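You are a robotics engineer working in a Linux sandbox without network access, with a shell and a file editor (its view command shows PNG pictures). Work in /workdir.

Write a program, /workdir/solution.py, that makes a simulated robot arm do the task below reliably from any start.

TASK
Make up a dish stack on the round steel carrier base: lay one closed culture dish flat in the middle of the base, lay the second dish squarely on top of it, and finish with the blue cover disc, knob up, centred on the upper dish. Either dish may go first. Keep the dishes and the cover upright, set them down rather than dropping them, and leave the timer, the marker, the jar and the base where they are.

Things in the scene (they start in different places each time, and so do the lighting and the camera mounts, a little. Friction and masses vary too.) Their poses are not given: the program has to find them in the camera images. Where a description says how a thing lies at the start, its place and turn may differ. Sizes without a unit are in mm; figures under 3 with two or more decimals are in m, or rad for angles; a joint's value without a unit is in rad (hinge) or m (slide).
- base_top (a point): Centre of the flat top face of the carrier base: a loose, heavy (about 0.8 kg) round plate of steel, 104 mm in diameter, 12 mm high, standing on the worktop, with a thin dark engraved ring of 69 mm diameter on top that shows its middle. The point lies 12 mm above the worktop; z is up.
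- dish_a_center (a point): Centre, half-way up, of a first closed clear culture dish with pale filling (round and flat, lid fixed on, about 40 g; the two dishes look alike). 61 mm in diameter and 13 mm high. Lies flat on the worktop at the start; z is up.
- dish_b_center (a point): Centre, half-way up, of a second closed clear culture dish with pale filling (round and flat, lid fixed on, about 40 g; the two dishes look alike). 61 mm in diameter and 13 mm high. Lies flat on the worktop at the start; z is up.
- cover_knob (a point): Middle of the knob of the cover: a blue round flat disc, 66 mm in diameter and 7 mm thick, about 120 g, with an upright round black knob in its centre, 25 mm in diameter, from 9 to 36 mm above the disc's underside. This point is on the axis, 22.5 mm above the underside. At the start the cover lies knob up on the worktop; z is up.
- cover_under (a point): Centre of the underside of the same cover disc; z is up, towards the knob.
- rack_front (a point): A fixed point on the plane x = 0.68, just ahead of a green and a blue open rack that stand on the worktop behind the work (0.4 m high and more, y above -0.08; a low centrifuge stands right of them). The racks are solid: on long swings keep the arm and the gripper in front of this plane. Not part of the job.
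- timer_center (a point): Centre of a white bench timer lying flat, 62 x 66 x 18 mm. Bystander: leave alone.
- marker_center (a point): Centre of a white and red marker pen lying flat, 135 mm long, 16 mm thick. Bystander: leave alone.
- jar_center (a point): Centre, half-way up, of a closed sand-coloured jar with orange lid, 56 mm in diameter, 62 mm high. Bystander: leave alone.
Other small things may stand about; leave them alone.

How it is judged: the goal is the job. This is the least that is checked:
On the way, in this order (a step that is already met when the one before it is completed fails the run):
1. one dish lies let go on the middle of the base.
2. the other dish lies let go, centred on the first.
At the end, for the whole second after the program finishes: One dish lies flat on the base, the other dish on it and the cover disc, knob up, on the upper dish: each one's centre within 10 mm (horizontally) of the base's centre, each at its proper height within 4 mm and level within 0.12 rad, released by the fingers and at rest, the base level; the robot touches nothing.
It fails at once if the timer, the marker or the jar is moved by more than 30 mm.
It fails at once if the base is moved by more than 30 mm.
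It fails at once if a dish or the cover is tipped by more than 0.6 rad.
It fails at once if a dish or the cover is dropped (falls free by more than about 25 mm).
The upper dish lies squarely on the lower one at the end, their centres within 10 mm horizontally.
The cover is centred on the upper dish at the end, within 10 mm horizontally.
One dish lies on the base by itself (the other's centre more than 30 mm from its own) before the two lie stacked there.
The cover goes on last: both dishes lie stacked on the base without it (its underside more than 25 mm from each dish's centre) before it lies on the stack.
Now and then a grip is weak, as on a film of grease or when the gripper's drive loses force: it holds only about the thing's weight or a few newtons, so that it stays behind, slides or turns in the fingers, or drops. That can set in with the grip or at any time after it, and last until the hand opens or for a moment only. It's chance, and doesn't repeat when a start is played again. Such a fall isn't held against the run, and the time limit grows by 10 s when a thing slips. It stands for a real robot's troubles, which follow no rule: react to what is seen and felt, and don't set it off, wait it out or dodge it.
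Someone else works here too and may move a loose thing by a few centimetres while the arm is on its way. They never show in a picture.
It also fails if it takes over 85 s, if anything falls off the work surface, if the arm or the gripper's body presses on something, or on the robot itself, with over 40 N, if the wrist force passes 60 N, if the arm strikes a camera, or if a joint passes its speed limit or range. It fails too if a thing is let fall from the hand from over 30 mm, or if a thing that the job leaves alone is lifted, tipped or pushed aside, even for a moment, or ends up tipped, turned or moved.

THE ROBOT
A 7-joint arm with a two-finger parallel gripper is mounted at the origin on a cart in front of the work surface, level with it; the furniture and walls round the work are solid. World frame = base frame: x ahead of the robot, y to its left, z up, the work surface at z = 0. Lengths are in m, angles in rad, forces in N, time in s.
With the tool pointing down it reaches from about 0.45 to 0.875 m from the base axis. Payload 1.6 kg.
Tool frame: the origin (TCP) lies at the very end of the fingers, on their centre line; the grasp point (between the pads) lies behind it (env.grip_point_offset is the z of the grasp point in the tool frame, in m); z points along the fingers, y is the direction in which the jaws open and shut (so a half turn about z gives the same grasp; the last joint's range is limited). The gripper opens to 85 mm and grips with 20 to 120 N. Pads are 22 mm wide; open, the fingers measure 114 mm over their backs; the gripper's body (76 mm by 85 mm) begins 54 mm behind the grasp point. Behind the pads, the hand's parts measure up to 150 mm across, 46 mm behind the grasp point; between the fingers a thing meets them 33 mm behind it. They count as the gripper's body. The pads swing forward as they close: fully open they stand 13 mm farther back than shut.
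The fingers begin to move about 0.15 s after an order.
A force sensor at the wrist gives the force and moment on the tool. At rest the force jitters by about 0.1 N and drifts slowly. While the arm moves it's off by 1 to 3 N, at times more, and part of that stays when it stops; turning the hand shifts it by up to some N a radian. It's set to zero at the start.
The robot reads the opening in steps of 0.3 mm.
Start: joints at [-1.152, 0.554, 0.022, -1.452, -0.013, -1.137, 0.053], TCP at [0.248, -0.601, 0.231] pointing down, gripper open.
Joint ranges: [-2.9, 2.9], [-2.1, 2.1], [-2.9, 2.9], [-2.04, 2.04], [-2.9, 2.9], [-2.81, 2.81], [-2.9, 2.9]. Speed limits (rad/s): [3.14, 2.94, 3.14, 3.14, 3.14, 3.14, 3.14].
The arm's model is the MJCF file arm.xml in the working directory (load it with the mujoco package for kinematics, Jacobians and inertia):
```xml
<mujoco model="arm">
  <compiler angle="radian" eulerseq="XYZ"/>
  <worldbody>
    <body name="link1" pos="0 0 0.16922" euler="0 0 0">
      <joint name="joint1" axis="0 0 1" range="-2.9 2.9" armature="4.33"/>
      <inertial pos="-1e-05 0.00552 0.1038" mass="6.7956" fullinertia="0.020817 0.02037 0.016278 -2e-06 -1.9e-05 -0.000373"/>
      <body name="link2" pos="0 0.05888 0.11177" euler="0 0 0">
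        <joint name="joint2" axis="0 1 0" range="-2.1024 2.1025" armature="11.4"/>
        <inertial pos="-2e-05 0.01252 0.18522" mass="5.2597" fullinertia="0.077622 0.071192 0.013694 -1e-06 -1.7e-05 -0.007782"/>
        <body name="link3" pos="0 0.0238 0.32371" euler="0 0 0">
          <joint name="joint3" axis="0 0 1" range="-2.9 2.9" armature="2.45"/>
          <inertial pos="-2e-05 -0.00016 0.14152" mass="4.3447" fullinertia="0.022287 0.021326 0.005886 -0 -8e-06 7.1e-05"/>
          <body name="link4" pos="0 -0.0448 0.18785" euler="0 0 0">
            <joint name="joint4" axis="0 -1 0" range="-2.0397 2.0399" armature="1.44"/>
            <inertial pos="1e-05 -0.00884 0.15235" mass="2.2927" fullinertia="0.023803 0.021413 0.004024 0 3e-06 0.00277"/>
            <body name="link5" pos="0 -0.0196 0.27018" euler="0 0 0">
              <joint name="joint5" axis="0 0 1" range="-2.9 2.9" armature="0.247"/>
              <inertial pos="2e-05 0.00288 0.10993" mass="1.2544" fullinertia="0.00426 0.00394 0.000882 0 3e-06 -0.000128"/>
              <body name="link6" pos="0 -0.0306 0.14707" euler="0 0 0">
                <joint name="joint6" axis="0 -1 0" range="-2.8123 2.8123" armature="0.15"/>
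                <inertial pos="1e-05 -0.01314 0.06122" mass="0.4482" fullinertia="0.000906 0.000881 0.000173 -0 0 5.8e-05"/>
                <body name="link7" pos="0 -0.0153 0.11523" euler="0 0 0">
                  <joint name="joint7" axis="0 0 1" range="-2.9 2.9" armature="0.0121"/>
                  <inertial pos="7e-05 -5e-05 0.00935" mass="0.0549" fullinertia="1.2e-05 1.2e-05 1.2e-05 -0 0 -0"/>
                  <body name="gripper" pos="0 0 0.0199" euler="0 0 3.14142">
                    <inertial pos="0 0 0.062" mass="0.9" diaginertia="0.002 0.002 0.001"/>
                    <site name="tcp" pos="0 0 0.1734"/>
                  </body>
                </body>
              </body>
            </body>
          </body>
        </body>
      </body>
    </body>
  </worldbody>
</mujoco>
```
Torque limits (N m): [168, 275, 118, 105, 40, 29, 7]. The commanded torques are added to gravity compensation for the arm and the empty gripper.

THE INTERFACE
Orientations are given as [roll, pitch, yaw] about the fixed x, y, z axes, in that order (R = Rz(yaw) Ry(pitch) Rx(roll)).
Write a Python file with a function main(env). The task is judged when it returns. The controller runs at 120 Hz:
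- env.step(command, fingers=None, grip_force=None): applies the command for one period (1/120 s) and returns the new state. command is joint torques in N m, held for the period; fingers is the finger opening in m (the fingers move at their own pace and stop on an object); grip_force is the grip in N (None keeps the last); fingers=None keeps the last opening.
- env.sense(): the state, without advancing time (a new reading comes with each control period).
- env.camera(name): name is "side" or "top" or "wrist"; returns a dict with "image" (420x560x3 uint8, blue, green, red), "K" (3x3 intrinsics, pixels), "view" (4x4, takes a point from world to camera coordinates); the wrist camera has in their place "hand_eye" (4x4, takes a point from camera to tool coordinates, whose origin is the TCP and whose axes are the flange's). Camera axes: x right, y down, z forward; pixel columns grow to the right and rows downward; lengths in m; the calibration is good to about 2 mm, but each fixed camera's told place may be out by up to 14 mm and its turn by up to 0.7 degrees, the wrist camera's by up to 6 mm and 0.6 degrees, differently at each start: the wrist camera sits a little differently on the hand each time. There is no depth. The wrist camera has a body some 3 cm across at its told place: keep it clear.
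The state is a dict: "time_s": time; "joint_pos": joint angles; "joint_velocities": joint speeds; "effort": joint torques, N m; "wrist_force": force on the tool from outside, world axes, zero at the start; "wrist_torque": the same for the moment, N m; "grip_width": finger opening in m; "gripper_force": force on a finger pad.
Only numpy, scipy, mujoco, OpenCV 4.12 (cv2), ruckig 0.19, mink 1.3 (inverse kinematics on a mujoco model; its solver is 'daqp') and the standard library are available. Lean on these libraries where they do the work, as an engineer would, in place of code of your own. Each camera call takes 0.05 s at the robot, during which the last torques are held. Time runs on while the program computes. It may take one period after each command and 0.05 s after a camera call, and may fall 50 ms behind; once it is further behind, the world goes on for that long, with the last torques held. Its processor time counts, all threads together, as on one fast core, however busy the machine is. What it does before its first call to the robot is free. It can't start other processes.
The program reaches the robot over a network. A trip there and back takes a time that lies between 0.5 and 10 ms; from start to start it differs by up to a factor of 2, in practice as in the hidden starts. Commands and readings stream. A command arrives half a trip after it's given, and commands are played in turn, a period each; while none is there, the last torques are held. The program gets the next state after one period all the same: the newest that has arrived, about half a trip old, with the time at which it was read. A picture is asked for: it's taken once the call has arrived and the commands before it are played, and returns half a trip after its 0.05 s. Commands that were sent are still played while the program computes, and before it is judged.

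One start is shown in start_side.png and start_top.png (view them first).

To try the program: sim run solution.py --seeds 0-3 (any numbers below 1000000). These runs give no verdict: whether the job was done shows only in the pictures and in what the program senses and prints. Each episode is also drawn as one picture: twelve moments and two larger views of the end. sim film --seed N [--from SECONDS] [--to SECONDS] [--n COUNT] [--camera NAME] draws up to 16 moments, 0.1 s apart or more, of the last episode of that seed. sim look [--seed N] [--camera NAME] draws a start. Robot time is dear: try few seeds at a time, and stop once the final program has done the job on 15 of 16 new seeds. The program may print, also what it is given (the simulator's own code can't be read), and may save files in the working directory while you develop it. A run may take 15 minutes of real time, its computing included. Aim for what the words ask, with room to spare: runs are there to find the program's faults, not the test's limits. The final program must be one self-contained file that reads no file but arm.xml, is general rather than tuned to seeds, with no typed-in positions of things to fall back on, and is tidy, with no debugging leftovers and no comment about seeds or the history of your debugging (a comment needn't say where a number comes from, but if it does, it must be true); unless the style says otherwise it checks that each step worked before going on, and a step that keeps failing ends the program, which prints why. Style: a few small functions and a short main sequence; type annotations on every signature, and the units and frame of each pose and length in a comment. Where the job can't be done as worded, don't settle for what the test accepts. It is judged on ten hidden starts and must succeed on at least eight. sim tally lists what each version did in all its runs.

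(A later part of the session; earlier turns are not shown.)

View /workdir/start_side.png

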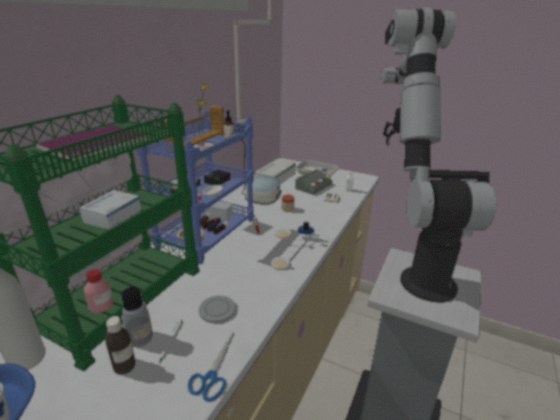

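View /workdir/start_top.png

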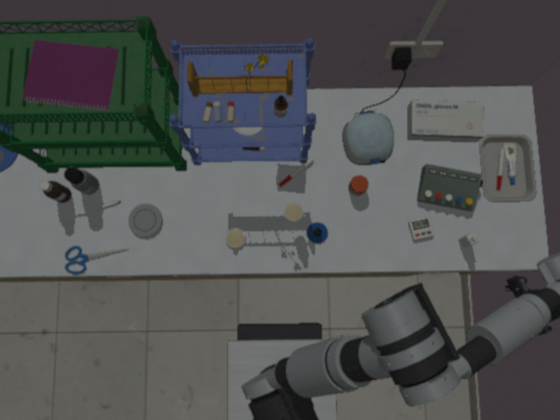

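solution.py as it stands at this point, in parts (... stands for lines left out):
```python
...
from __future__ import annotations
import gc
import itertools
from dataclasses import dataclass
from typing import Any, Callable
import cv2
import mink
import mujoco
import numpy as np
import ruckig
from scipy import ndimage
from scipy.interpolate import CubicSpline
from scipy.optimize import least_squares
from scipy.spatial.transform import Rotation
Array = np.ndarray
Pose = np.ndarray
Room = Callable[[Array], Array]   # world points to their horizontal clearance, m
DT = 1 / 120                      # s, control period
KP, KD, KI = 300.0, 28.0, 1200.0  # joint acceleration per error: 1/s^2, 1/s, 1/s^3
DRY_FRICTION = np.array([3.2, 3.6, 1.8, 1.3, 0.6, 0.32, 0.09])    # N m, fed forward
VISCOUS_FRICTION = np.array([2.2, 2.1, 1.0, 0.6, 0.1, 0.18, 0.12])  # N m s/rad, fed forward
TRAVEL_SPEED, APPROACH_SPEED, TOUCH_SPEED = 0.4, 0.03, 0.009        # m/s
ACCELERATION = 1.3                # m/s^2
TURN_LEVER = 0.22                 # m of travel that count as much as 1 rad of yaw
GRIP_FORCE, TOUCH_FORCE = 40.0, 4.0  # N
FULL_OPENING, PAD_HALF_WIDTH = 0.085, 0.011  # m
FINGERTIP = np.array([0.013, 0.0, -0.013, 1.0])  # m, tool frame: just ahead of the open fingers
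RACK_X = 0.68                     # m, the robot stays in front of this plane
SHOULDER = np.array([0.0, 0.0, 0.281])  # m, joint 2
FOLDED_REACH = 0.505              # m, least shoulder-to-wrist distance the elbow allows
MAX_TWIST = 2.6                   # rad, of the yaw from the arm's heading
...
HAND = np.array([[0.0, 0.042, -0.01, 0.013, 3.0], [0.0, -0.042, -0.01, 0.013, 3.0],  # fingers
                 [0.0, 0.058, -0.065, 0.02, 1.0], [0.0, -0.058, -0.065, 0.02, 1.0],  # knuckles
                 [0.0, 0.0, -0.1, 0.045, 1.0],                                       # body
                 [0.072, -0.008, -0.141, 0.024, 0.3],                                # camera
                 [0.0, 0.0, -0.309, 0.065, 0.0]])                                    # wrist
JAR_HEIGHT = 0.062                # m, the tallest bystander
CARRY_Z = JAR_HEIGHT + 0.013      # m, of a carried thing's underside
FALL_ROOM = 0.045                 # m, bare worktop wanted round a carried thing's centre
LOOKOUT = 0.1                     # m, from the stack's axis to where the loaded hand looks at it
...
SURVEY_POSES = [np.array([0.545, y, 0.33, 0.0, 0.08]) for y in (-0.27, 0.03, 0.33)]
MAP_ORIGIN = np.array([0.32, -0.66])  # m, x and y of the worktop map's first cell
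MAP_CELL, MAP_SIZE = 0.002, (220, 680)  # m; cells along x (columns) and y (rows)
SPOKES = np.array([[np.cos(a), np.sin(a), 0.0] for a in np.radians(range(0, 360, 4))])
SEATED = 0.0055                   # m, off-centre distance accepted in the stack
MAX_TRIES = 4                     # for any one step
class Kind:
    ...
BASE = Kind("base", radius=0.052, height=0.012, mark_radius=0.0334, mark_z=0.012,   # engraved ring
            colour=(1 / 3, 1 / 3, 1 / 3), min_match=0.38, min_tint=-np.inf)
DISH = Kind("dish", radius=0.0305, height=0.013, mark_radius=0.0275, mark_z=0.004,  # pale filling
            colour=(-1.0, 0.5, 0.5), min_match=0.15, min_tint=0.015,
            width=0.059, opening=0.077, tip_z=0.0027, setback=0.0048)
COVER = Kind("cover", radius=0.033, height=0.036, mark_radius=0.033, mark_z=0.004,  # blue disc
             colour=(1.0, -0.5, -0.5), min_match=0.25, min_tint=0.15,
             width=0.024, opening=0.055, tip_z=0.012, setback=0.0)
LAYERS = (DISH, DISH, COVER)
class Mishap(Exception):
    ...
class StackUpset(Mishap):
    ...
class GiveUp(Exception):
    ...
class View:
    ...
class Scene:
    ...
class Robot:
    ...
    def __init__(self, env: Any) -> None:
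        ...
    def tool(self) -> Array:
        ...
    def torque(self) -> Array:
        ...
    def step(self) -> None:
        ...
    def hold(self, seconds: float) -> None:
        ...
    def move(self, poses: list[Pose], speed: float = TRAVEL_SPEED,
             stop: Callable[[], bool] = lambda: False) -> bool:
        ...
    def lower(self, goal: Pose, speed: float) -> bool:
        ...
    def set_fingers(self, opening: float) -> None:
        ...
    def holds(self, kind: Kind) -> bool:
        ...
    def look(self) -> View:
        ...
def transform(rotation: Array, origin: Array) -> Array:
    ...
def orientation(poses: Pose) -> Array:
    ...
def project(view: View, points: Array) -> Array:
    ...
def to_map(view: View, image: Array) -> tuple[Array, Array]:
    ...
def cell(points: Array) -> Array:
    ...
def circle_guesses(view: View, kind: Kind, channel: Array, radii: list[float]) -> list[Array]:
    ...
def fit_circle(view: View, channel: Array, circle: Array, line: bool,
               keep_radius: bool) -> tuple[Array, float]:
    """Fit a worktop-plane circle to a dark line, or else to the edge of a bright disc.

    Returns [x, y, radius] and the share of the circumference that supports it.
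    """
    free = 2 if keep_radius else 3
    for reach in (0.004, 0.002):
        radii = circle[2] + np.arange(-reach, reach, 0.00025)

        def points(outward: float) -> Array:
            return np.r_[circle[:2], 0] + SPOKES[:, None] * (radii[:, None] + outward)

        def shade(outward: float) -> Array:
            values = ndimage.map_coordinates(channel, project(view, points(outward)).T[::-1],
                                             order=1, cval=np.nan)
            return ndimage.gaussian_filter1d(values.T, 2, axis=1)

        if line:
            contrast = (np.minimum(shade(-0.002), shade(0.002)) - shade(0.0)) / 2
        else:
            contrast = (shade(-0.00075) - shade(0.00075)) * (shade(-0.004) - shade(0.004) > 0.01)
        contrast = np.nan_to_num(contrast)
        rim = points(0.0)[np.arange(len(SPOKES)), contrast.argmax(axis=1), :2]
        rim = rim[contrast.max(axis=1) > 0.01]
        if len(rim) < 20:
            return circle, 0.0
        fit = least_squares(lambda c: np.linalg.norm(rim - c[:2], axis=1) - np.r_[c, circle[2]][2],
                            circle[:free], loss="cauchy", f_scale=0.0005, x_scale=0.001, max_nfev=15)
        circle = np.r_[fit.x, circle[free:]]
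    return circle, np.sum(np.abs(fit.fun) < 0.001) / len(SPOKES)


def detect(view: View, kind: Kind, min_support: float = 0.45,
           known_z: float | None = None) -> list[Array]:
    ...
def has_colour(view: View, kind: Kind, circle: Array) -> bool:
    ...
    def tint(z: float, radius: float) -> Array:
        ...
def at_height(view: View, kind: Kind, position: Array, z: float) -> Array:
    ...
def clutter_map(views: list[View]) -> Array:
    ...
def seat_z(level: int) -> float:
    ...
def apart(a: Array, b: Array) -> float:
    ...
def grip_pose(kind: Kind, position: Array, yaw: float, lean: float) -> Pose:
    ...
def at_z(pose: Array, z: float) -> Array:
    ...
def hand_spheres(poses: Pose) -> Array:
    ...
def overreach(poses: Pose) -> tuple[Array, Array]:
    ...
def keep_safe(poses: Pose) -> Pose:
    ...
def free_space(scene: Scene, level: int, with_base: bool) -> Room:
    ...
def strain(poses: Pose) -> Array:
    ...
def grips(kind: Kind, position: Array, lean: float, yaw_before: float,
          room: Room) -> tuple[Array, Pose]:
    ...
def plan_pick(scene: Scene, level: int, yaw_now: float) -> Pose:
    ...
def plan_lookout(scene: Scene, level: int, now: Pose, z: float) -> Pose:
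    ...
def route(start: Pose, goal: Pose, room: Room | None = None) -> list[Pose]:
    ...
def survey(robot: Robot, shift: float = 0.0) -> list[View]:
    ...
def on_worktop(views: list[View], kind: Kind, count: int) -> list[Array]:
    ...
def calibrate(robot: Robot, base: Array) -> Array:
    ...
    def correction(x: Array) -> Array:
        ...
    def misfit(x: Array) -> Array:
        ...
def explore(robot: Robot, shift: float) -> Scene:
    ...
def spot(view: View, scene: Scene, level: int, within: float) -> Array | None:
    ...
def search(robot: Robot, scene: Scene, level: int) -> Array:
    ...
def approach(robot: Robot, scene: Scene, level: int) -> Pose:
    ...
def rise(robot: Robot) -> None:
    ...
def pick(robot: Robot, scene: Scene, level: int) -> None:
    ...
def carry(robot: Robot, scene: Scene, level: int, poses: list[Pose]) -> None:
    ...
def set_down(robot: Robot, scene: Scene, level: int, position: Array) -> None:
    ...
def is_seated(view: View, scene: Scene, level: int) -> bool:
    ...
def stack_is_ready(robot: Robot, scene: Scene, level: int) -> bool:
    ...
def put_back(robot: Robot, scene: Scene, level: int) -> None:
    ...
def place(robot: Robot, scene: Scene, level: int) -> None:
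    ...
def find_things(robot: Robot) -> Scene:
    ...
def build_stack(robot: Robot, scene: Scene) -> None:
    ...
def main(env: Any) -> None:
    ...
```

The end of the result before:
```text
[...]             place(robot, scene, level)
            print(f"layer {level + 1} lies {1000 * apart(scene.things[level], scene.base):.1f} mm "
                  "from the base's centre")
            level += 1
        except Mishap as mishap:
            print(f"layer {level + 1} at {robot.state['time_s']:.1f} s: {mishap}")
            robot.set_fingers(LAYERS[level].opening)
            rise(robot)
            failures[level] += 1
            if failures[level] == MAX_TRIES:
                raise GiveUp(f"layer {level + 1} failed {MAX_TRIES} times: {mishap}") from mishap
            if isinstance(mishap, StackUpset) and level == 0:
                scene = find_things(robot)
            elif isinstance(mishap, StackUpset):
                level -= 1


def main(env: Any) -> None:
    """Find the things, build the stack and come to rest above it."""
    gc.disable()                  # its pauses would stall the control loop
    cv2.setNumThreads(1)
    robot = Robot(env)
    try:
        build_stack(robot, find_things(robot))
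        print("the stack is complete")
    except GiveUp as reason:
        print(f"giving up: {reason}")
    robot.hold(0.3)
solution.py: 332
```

```bash
cd /workdir; python - <<'E'
s=open('solution.py').read()
a='''circle[:free], loss="cauchy", f_scale=0.0005, x_scale=0.001, max_nfev=15)'''
assert a in s
s=s.replace(a,'''circle[:free], loss="cauchy", f_scale=0.0005, x_scale=0.001,
                            max_nfev=15)''')
open('solution.py','w').write(s)
E
sim run solution.py --seeds 100-107
```

```text
seed 100: ran (47.29 s, 0.58 s of it while the program computed)
  peaks (forces smoothed over 0.04 s; joint_speed as a share of its limit): {'wrist_N': 12.11, 'joint_speed': 0.55}
  printed:
    layer 1 lies 1.1 mm from the base's centre
    layer 2 lies 2.6 mm from the base's centre
    layer 3 lies 3.3 mm from the base's centre
    the stack is complete
seed 101: ran (46.26 s, 0.64 s of it while the program computed)
  peaks (forces smoothed over 0.04 s; joint_speed as a share of its limit): {'wrist_N': 12.6, 'joint_speed': 0.55}
  printed:
    layer 1 lies 0.6 mm from the base's centre
    layer 2 lies 0.5 mm from the base's centre
    layer 3 lies 1.1 mm from the base's centre
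    the stack is complete
seed 102: ran (43.69 s, 0.69 s of it while the program computed)
  peaks (forces smoothed over 0.04 s; joint_speed as a share of its limit): {'wrist_N': 11.57, 'joint_speed': 0.55}; upsets: ['dish_a was moved 26 mm at 11.4 s']
  printed:
    layer 1 lies 0.6 mm from the base's centre
    layer 2 lies 0.6 mm from the base's centre
    layer 3 lies 0.4 mm from the base's centre
    the stack is complete
seed 103: ran (43.08 s, 0.66 s of it while the program computed)
  peaks (forces smoothed over 0.04 s; joint_speed as a share of its limit): {'wrist_N': 10.89, 'joint_speed': 0.62}; upsets: ['dish_a was moved 18 mm at 6.1 s']
  printed:
    layer 1 lies 0.7 mm from the base's centre
    layer 2 lies 0.5 mm from the base's centre
    layer 3 lies 0.4 mm from the base's centre
    the stack is complete
seed 104: ran (45.4 s, 0.76 s of it while the program computed)
  peaks (forces smoothed over 0.04 s; joint_speed as a share of its limit): {'wrist_N': 19.87, 'joint_speed': 0.61}
  printed:
    layer 1 lies 0.5 mm from the base's centre
    layer 2 lies 1.2 mm from the base's centre
    layer 3 lies 0.9 mm from the base's centre
    the stack is complete
seed 105: ran (50.47 s, 0.65 s of it while the program computed)
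  peaks (forces smoothed over 0.04 s; joint_speed as a share of its limit): {'wrist_N': 13.67, 'joint_speed': 0.61}; upsets: ['dish_a was moved 29 mm at 10.5 s']
  printed:
    layer 1 lies 0.4 mm from the base's centre
    layer 2 at 27.5 s: the dish slipped from the fingers
    layer 2 lies 1.0 mm from the base's centre
    layer 3 lies 0.5 mm from the base's centre
    the stack is complete
seed 106: ran (45.64 s, 0.55 s of it while the program computed)
  peaks (forces smoothed over 0.04 s; joint_speed as a share of its limit): {'wrist_N': 13.26, 'joint_speed': 0.69}
  printed:
    layer 1 lies 0.2 mm from the base's centre
    layer 2 lies 0.6 mm from the base's centre
    layer 3 lies 0.5 mm from the base's centre
    the stack is complete
seed 107: ran (41.75 s, 0.53 s of it while the program computed)
  peaks (forces smoothed over 0.04 s; joint_speed as a share of its limit): {'wrist_N': 12.38, 'joint_speed': 0.55}
  printed:
    layer 1 lies 0.3 mm from the base's centre
    layer 2 lies 0.7 mm from the base's centre
    layer 3 lies 0.2 mm from the base's centre
    the stack is complete
seed 100 drawn, picture: /workdir/pics/film_26_100.png
seed 101 drawn, picture: /workdir/pics/film_26_101.png
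seed 102 drawn, picture: /workdir/pics/film_26_102.png
seed 103 drawn, picture: /workdir/pics/film_26_103.png
seed 104 drawn, picture: /workdir/pics/film_26_104.png
seed 105 drawn, picture: /workdir/pics/film_26_105.png
seed 106 drawn, picture: /workdir/pics/film_26_106.png
seed 107 drawn, picture: /workdir/pics/film_26_107.png
8 run
```

```bash
cd /workdir; sim run solution.py --seeds 108-115; python - <<'E'
import cv2,glob,numpy as np
for n,R in (('a',range(100,108)),('b',range(108,116))):
    I=[cv2.resize(cv2.imread(glob.glob(f'pics/film_*_{s}.png')[0])[675:],None,fx=.75,fy=.75,interpolation=cv2.INTER_AREA) for s in R]
    cv2.imwrite(f'end_{n}.png',np.vstack([np.hstack(I[i:i+2]) for i in range(0,8,2)]))
E
sim tally
```

View /workdir/end_a.png

View /workdir/end_b.png

```text
seed 108: ran (42.17 s, 0.65 s of it while the program computed)
  peaks (forces smoothed over 0.04 s; joint_speed as a share of its limit): {'wrist_N': 11.96, 'joint_speed': 0.55}; upsets: ['dish_a was moved 27 mm at 7.7 s']
  printed:
    layer 1 lies 0.5 mm from the base's centre
    layer 2 lies 0.5 mm from the base's centre
    layer 3 lies 0.8 mm from the base's centre
    the stack is complete
seed 109: ran (42.78 s, 0.71 s of it while the program computed)
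  peaks (forces smoothed over 0.04 s; joint_speed as a share of its limit): {'wrist_N': 11.99, 'joint_speed': 0.57}
  printed:
    layer 1 lies 0.4 mm from the base's centre
    layer 2 lies 1.5 mm from the base's centre
    layer 3 lies 0.2 mm from the base's centre
    the stack is complete
seed 110: ran (51.79 s, 0.59 s of it while the program computed)
  peaks (forces smoothed over 0.04 s; joint_speed as a share of its limit): {'wrist_N': 11.3, 'joint_speed': 0.55}
  printed:
    layer 1 at 15.5 s: the dish slipped from the fingers
    layer 1 lies 1.4 mm from the base's centre
    layer 2 lies 1.0 mm from the base's centre
    layer 3 lies 1.5 mm from the base's centre
    the stack is complete
seed 111: ran (50.26 s, 0.66 s of it while the program computed)
  peaks (forces smoothed over 0.04 s; joint_speed as a share of its limit): {'wrist_N': 10.51, 'joint_speed': 0.55}
  printed:
    layer 1 lies 0.9 mm from the base's centre
    layer 2 lies 1.7 mm from the base's centre
    layer 3 lies 1.1 mm from the base's centre
    the stack is complete
seed 112: ran (44.38 s, 0.72 s of it while the program computed)
  peaks (forces smoothed over 0.04 s; joint_speed as a share of its limit): {'wrist_N': 10.15, 'joint_speed': 0.55}
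  printed:
    layer 1 lies 0.4 mm from the base's centre
    layer 2 lies 0.3 mm from the base's centre
    layer 3 lies 0.1 mm from the base's centre
    the stack is complete
seed 113: ran (41.39 s, 0.58 s of it while the program computed)
  peaks (forces smoothed over 0.04 s; joint_speed as a share of its limit): {'wrist_N': 10.59, 'joint_speed': 0.55}
  printed:
    layer 1 lies 0.2 mm from the base's centre
    layer 2 lies 1.1 mm from the base's centre
    layer 3 lies 1.0 mm from the base's centre
    the stack is complete
seed 114: ran (40.83 s, 0.55 s of it while the program computed)
  peaks (forces smoothed over 0.04 s; joint_speed as a share of its limit): {'wrist_N': 10.19, 'joint_speed': 0.55}
  printed:
    layer 1 lies 0.3 mm from the base's centre
    layer 2 lies 1.6 mm from the base's centre
    layer 3 lies 0.7 mm from the base's centre
    the stack is complete
seed 115: ran (43.0 s, 0.47 s of it while the program computed)
  peaks (forces smoothed over 0.04 s; joint_speed as a share of its limit): {'wrist_N': 11.51, 'joint_speed': 0.55}
  printed:
    layer 1 lies 0.2 mm from the base's centre
    layer 2 lies 0.3 mm from the base's centre
    layer 3 lies 0.5 mm from the base's centre
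    the stack is complete
seed 108 drawn, picture: /workdir/pics/film_34_108.png
seed 109 drawn, picture: /workdir/pics/film_34_109.png
seed 110 drawn, picture: /workdir/pics/film_34_110.png
seed 111 drawn, picture: /workdir/pics/film_34_111.png
seed 112 drawn, picture: /workdir/pics/film_34_112.png
seed 113 drawn, picture: /workdir/pics/film_34_113.png
seed 114 drawn, picture: /workdir/pics/film_34_114.png
seed 115 drawn, picture: /workdir/pics/film_34_115.png
8 run
version 1, probe.py: 1 runs, on seeds 0; peak wrist force 0 N, highest fall 0 mm, largest shift of a thing to be left alone 0 mm
version 2, explore.py: 1 runs, on seeds 2; peak wrist force 10 N, highest fall 0 mm, largest shift of a thing to be left alone 0 mm
version 3, dev.py: 3 runs, on seeds 0-2; peak wrist force 23 N, highest fall 2 mm, largest shift of a thing to be left alone 0 mm
version 4, dev.py: 6 runs, on seeds 0,3-7; peak wrist force 12 N, highest fall 6 mm, largest shift of a thing to be left alone 0 mm
version 5, inj.py: 1 runs, on seeds 8; peak wrist force 20 N, highest fall 33 mm, largest shift of a thing to be left alone 1 mm
version 6, inj.py: 1 runs, on seeds 9; peak wrist force 12 N, highest fall 34 mm, largest shift of a thing to be left alone 7 mm
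version 7, dev.py: 4 runs, on seeds 10-13; peak wrist force 12 N, highest fall 0 mm, largest shift of a thing to be left alone 0 mm
version 8, inj.py: 1 runs, on seeds 14; peak wrist force 11 N, highest fall 18 mm, largest shift of a thing to be left alone 0 mm
version 9, solution.py as it stands: 16 runs, on seeds 100-115; peak wrist force 20 N, highest fall 6 mm, largest shift of a thing to be left alone 0 mm
```

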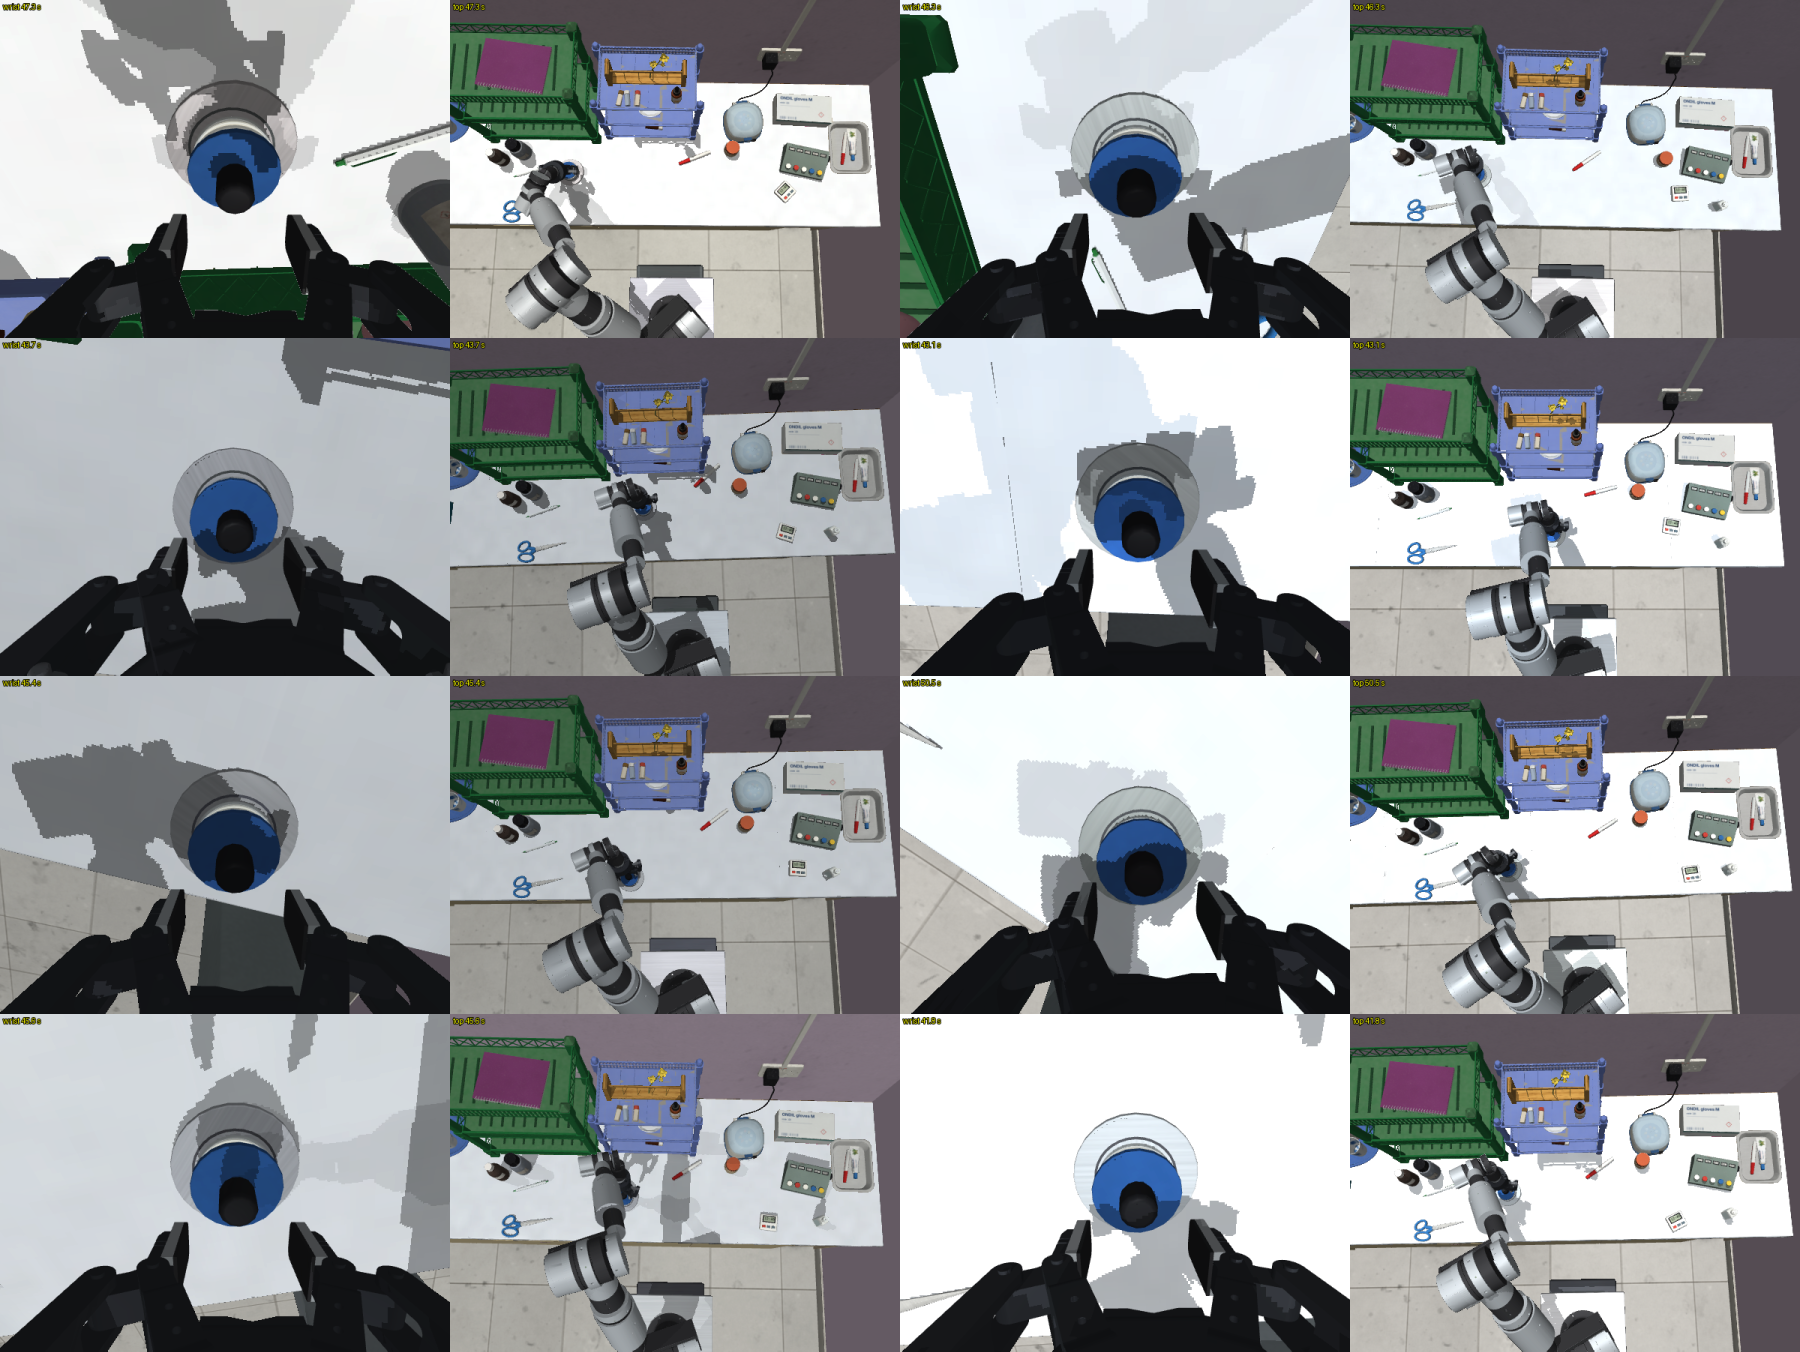

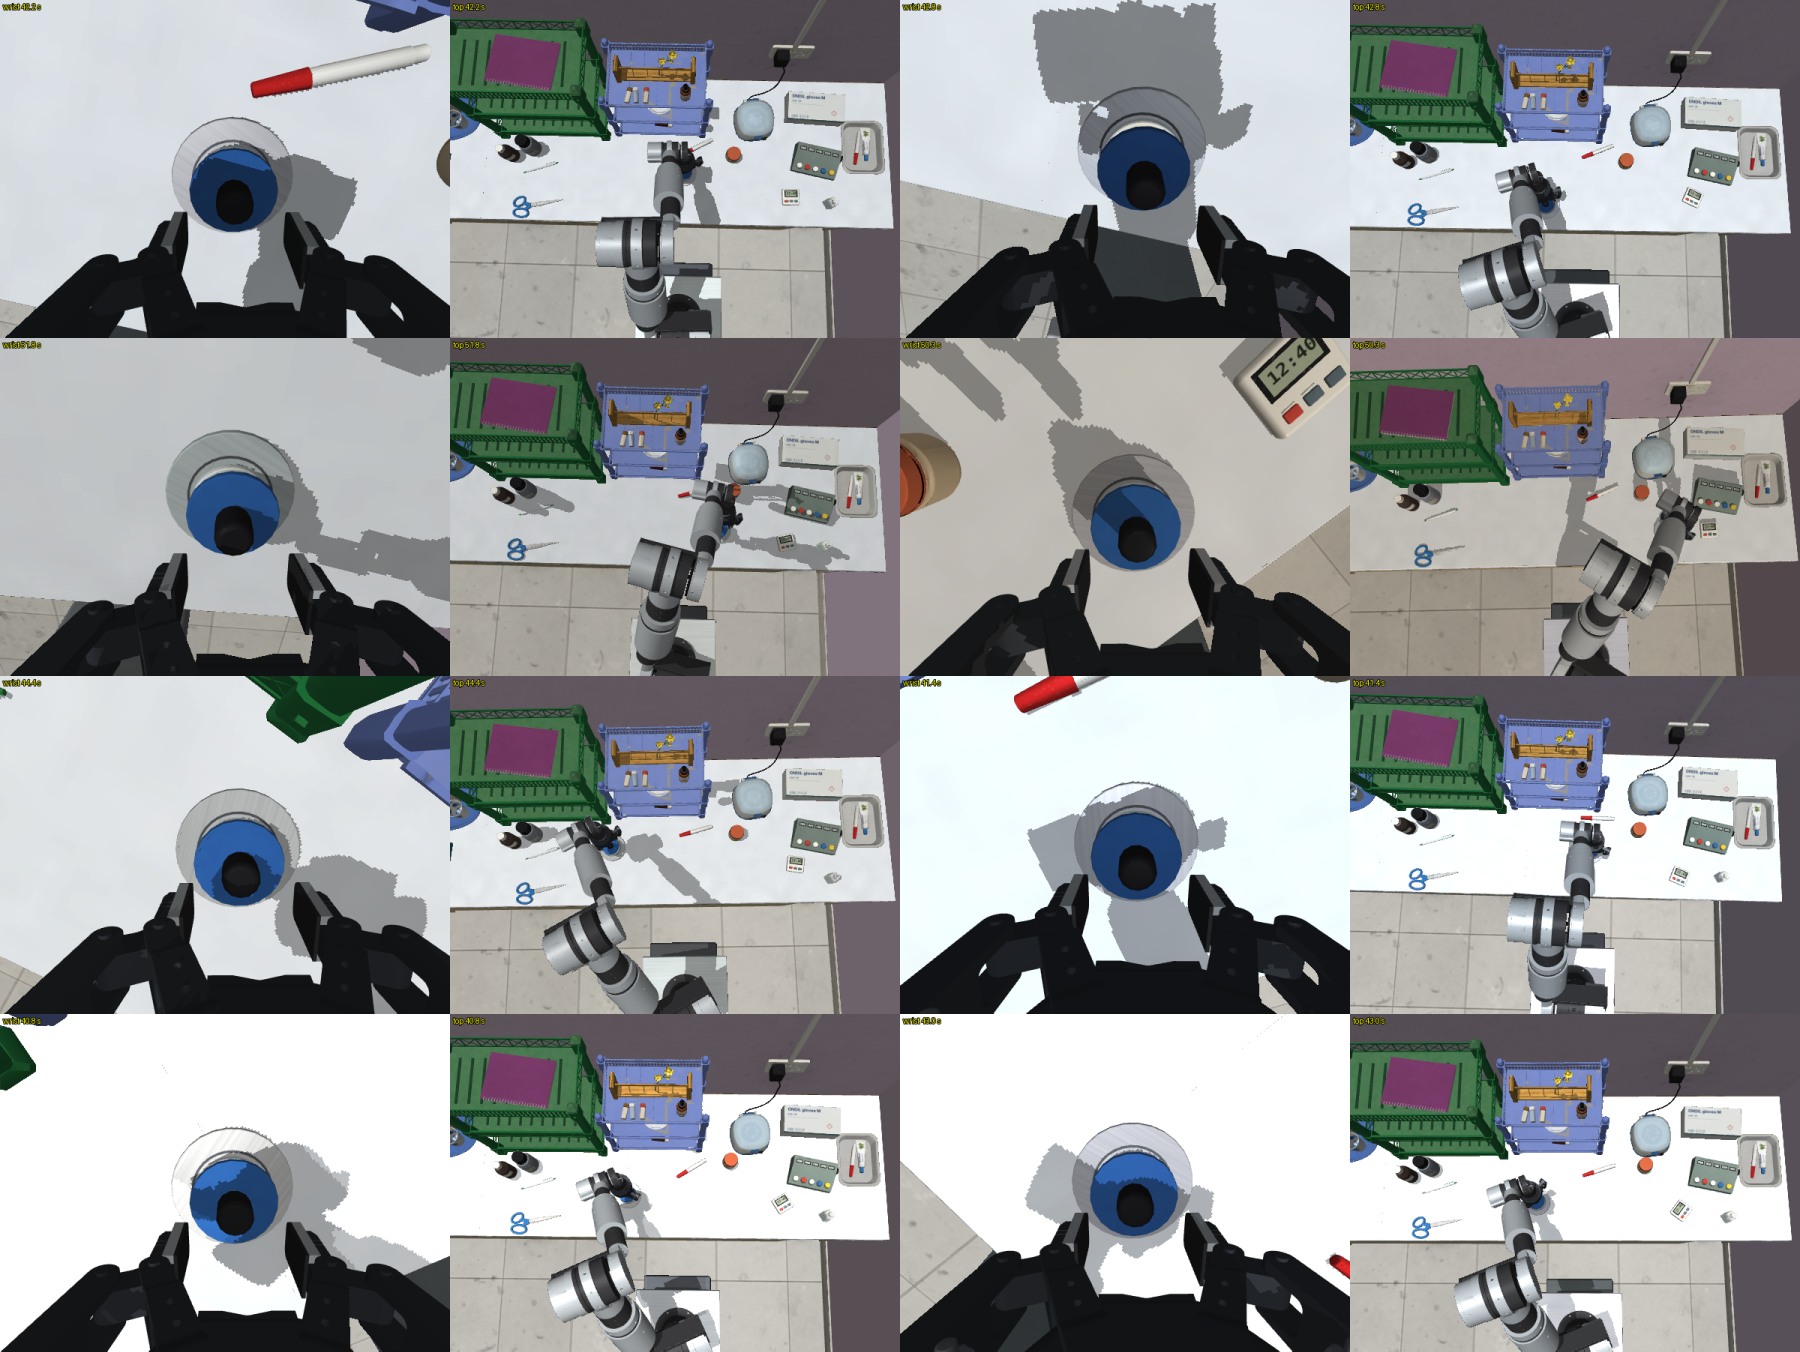

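```bash
cd /workdir; rm -rf data __pycache__ probe.py k.py rect.py det0.py explore.py z.py t1.py kin.py tail.py dev.py show.py ev.py ev2.py fp.py inj.py inject*.py old.py m.png end_?.png; ls; sim tally | tail -1
```

```text
arm.xml
pics
solution.py
start_side.png
start_top.png
version 9, solution.py as it stands: 16 runs, on seeds 100-115; peak wrist force 20 N, highest fall 6 mm, largest shift of a thing to be left alone 0 mm
```

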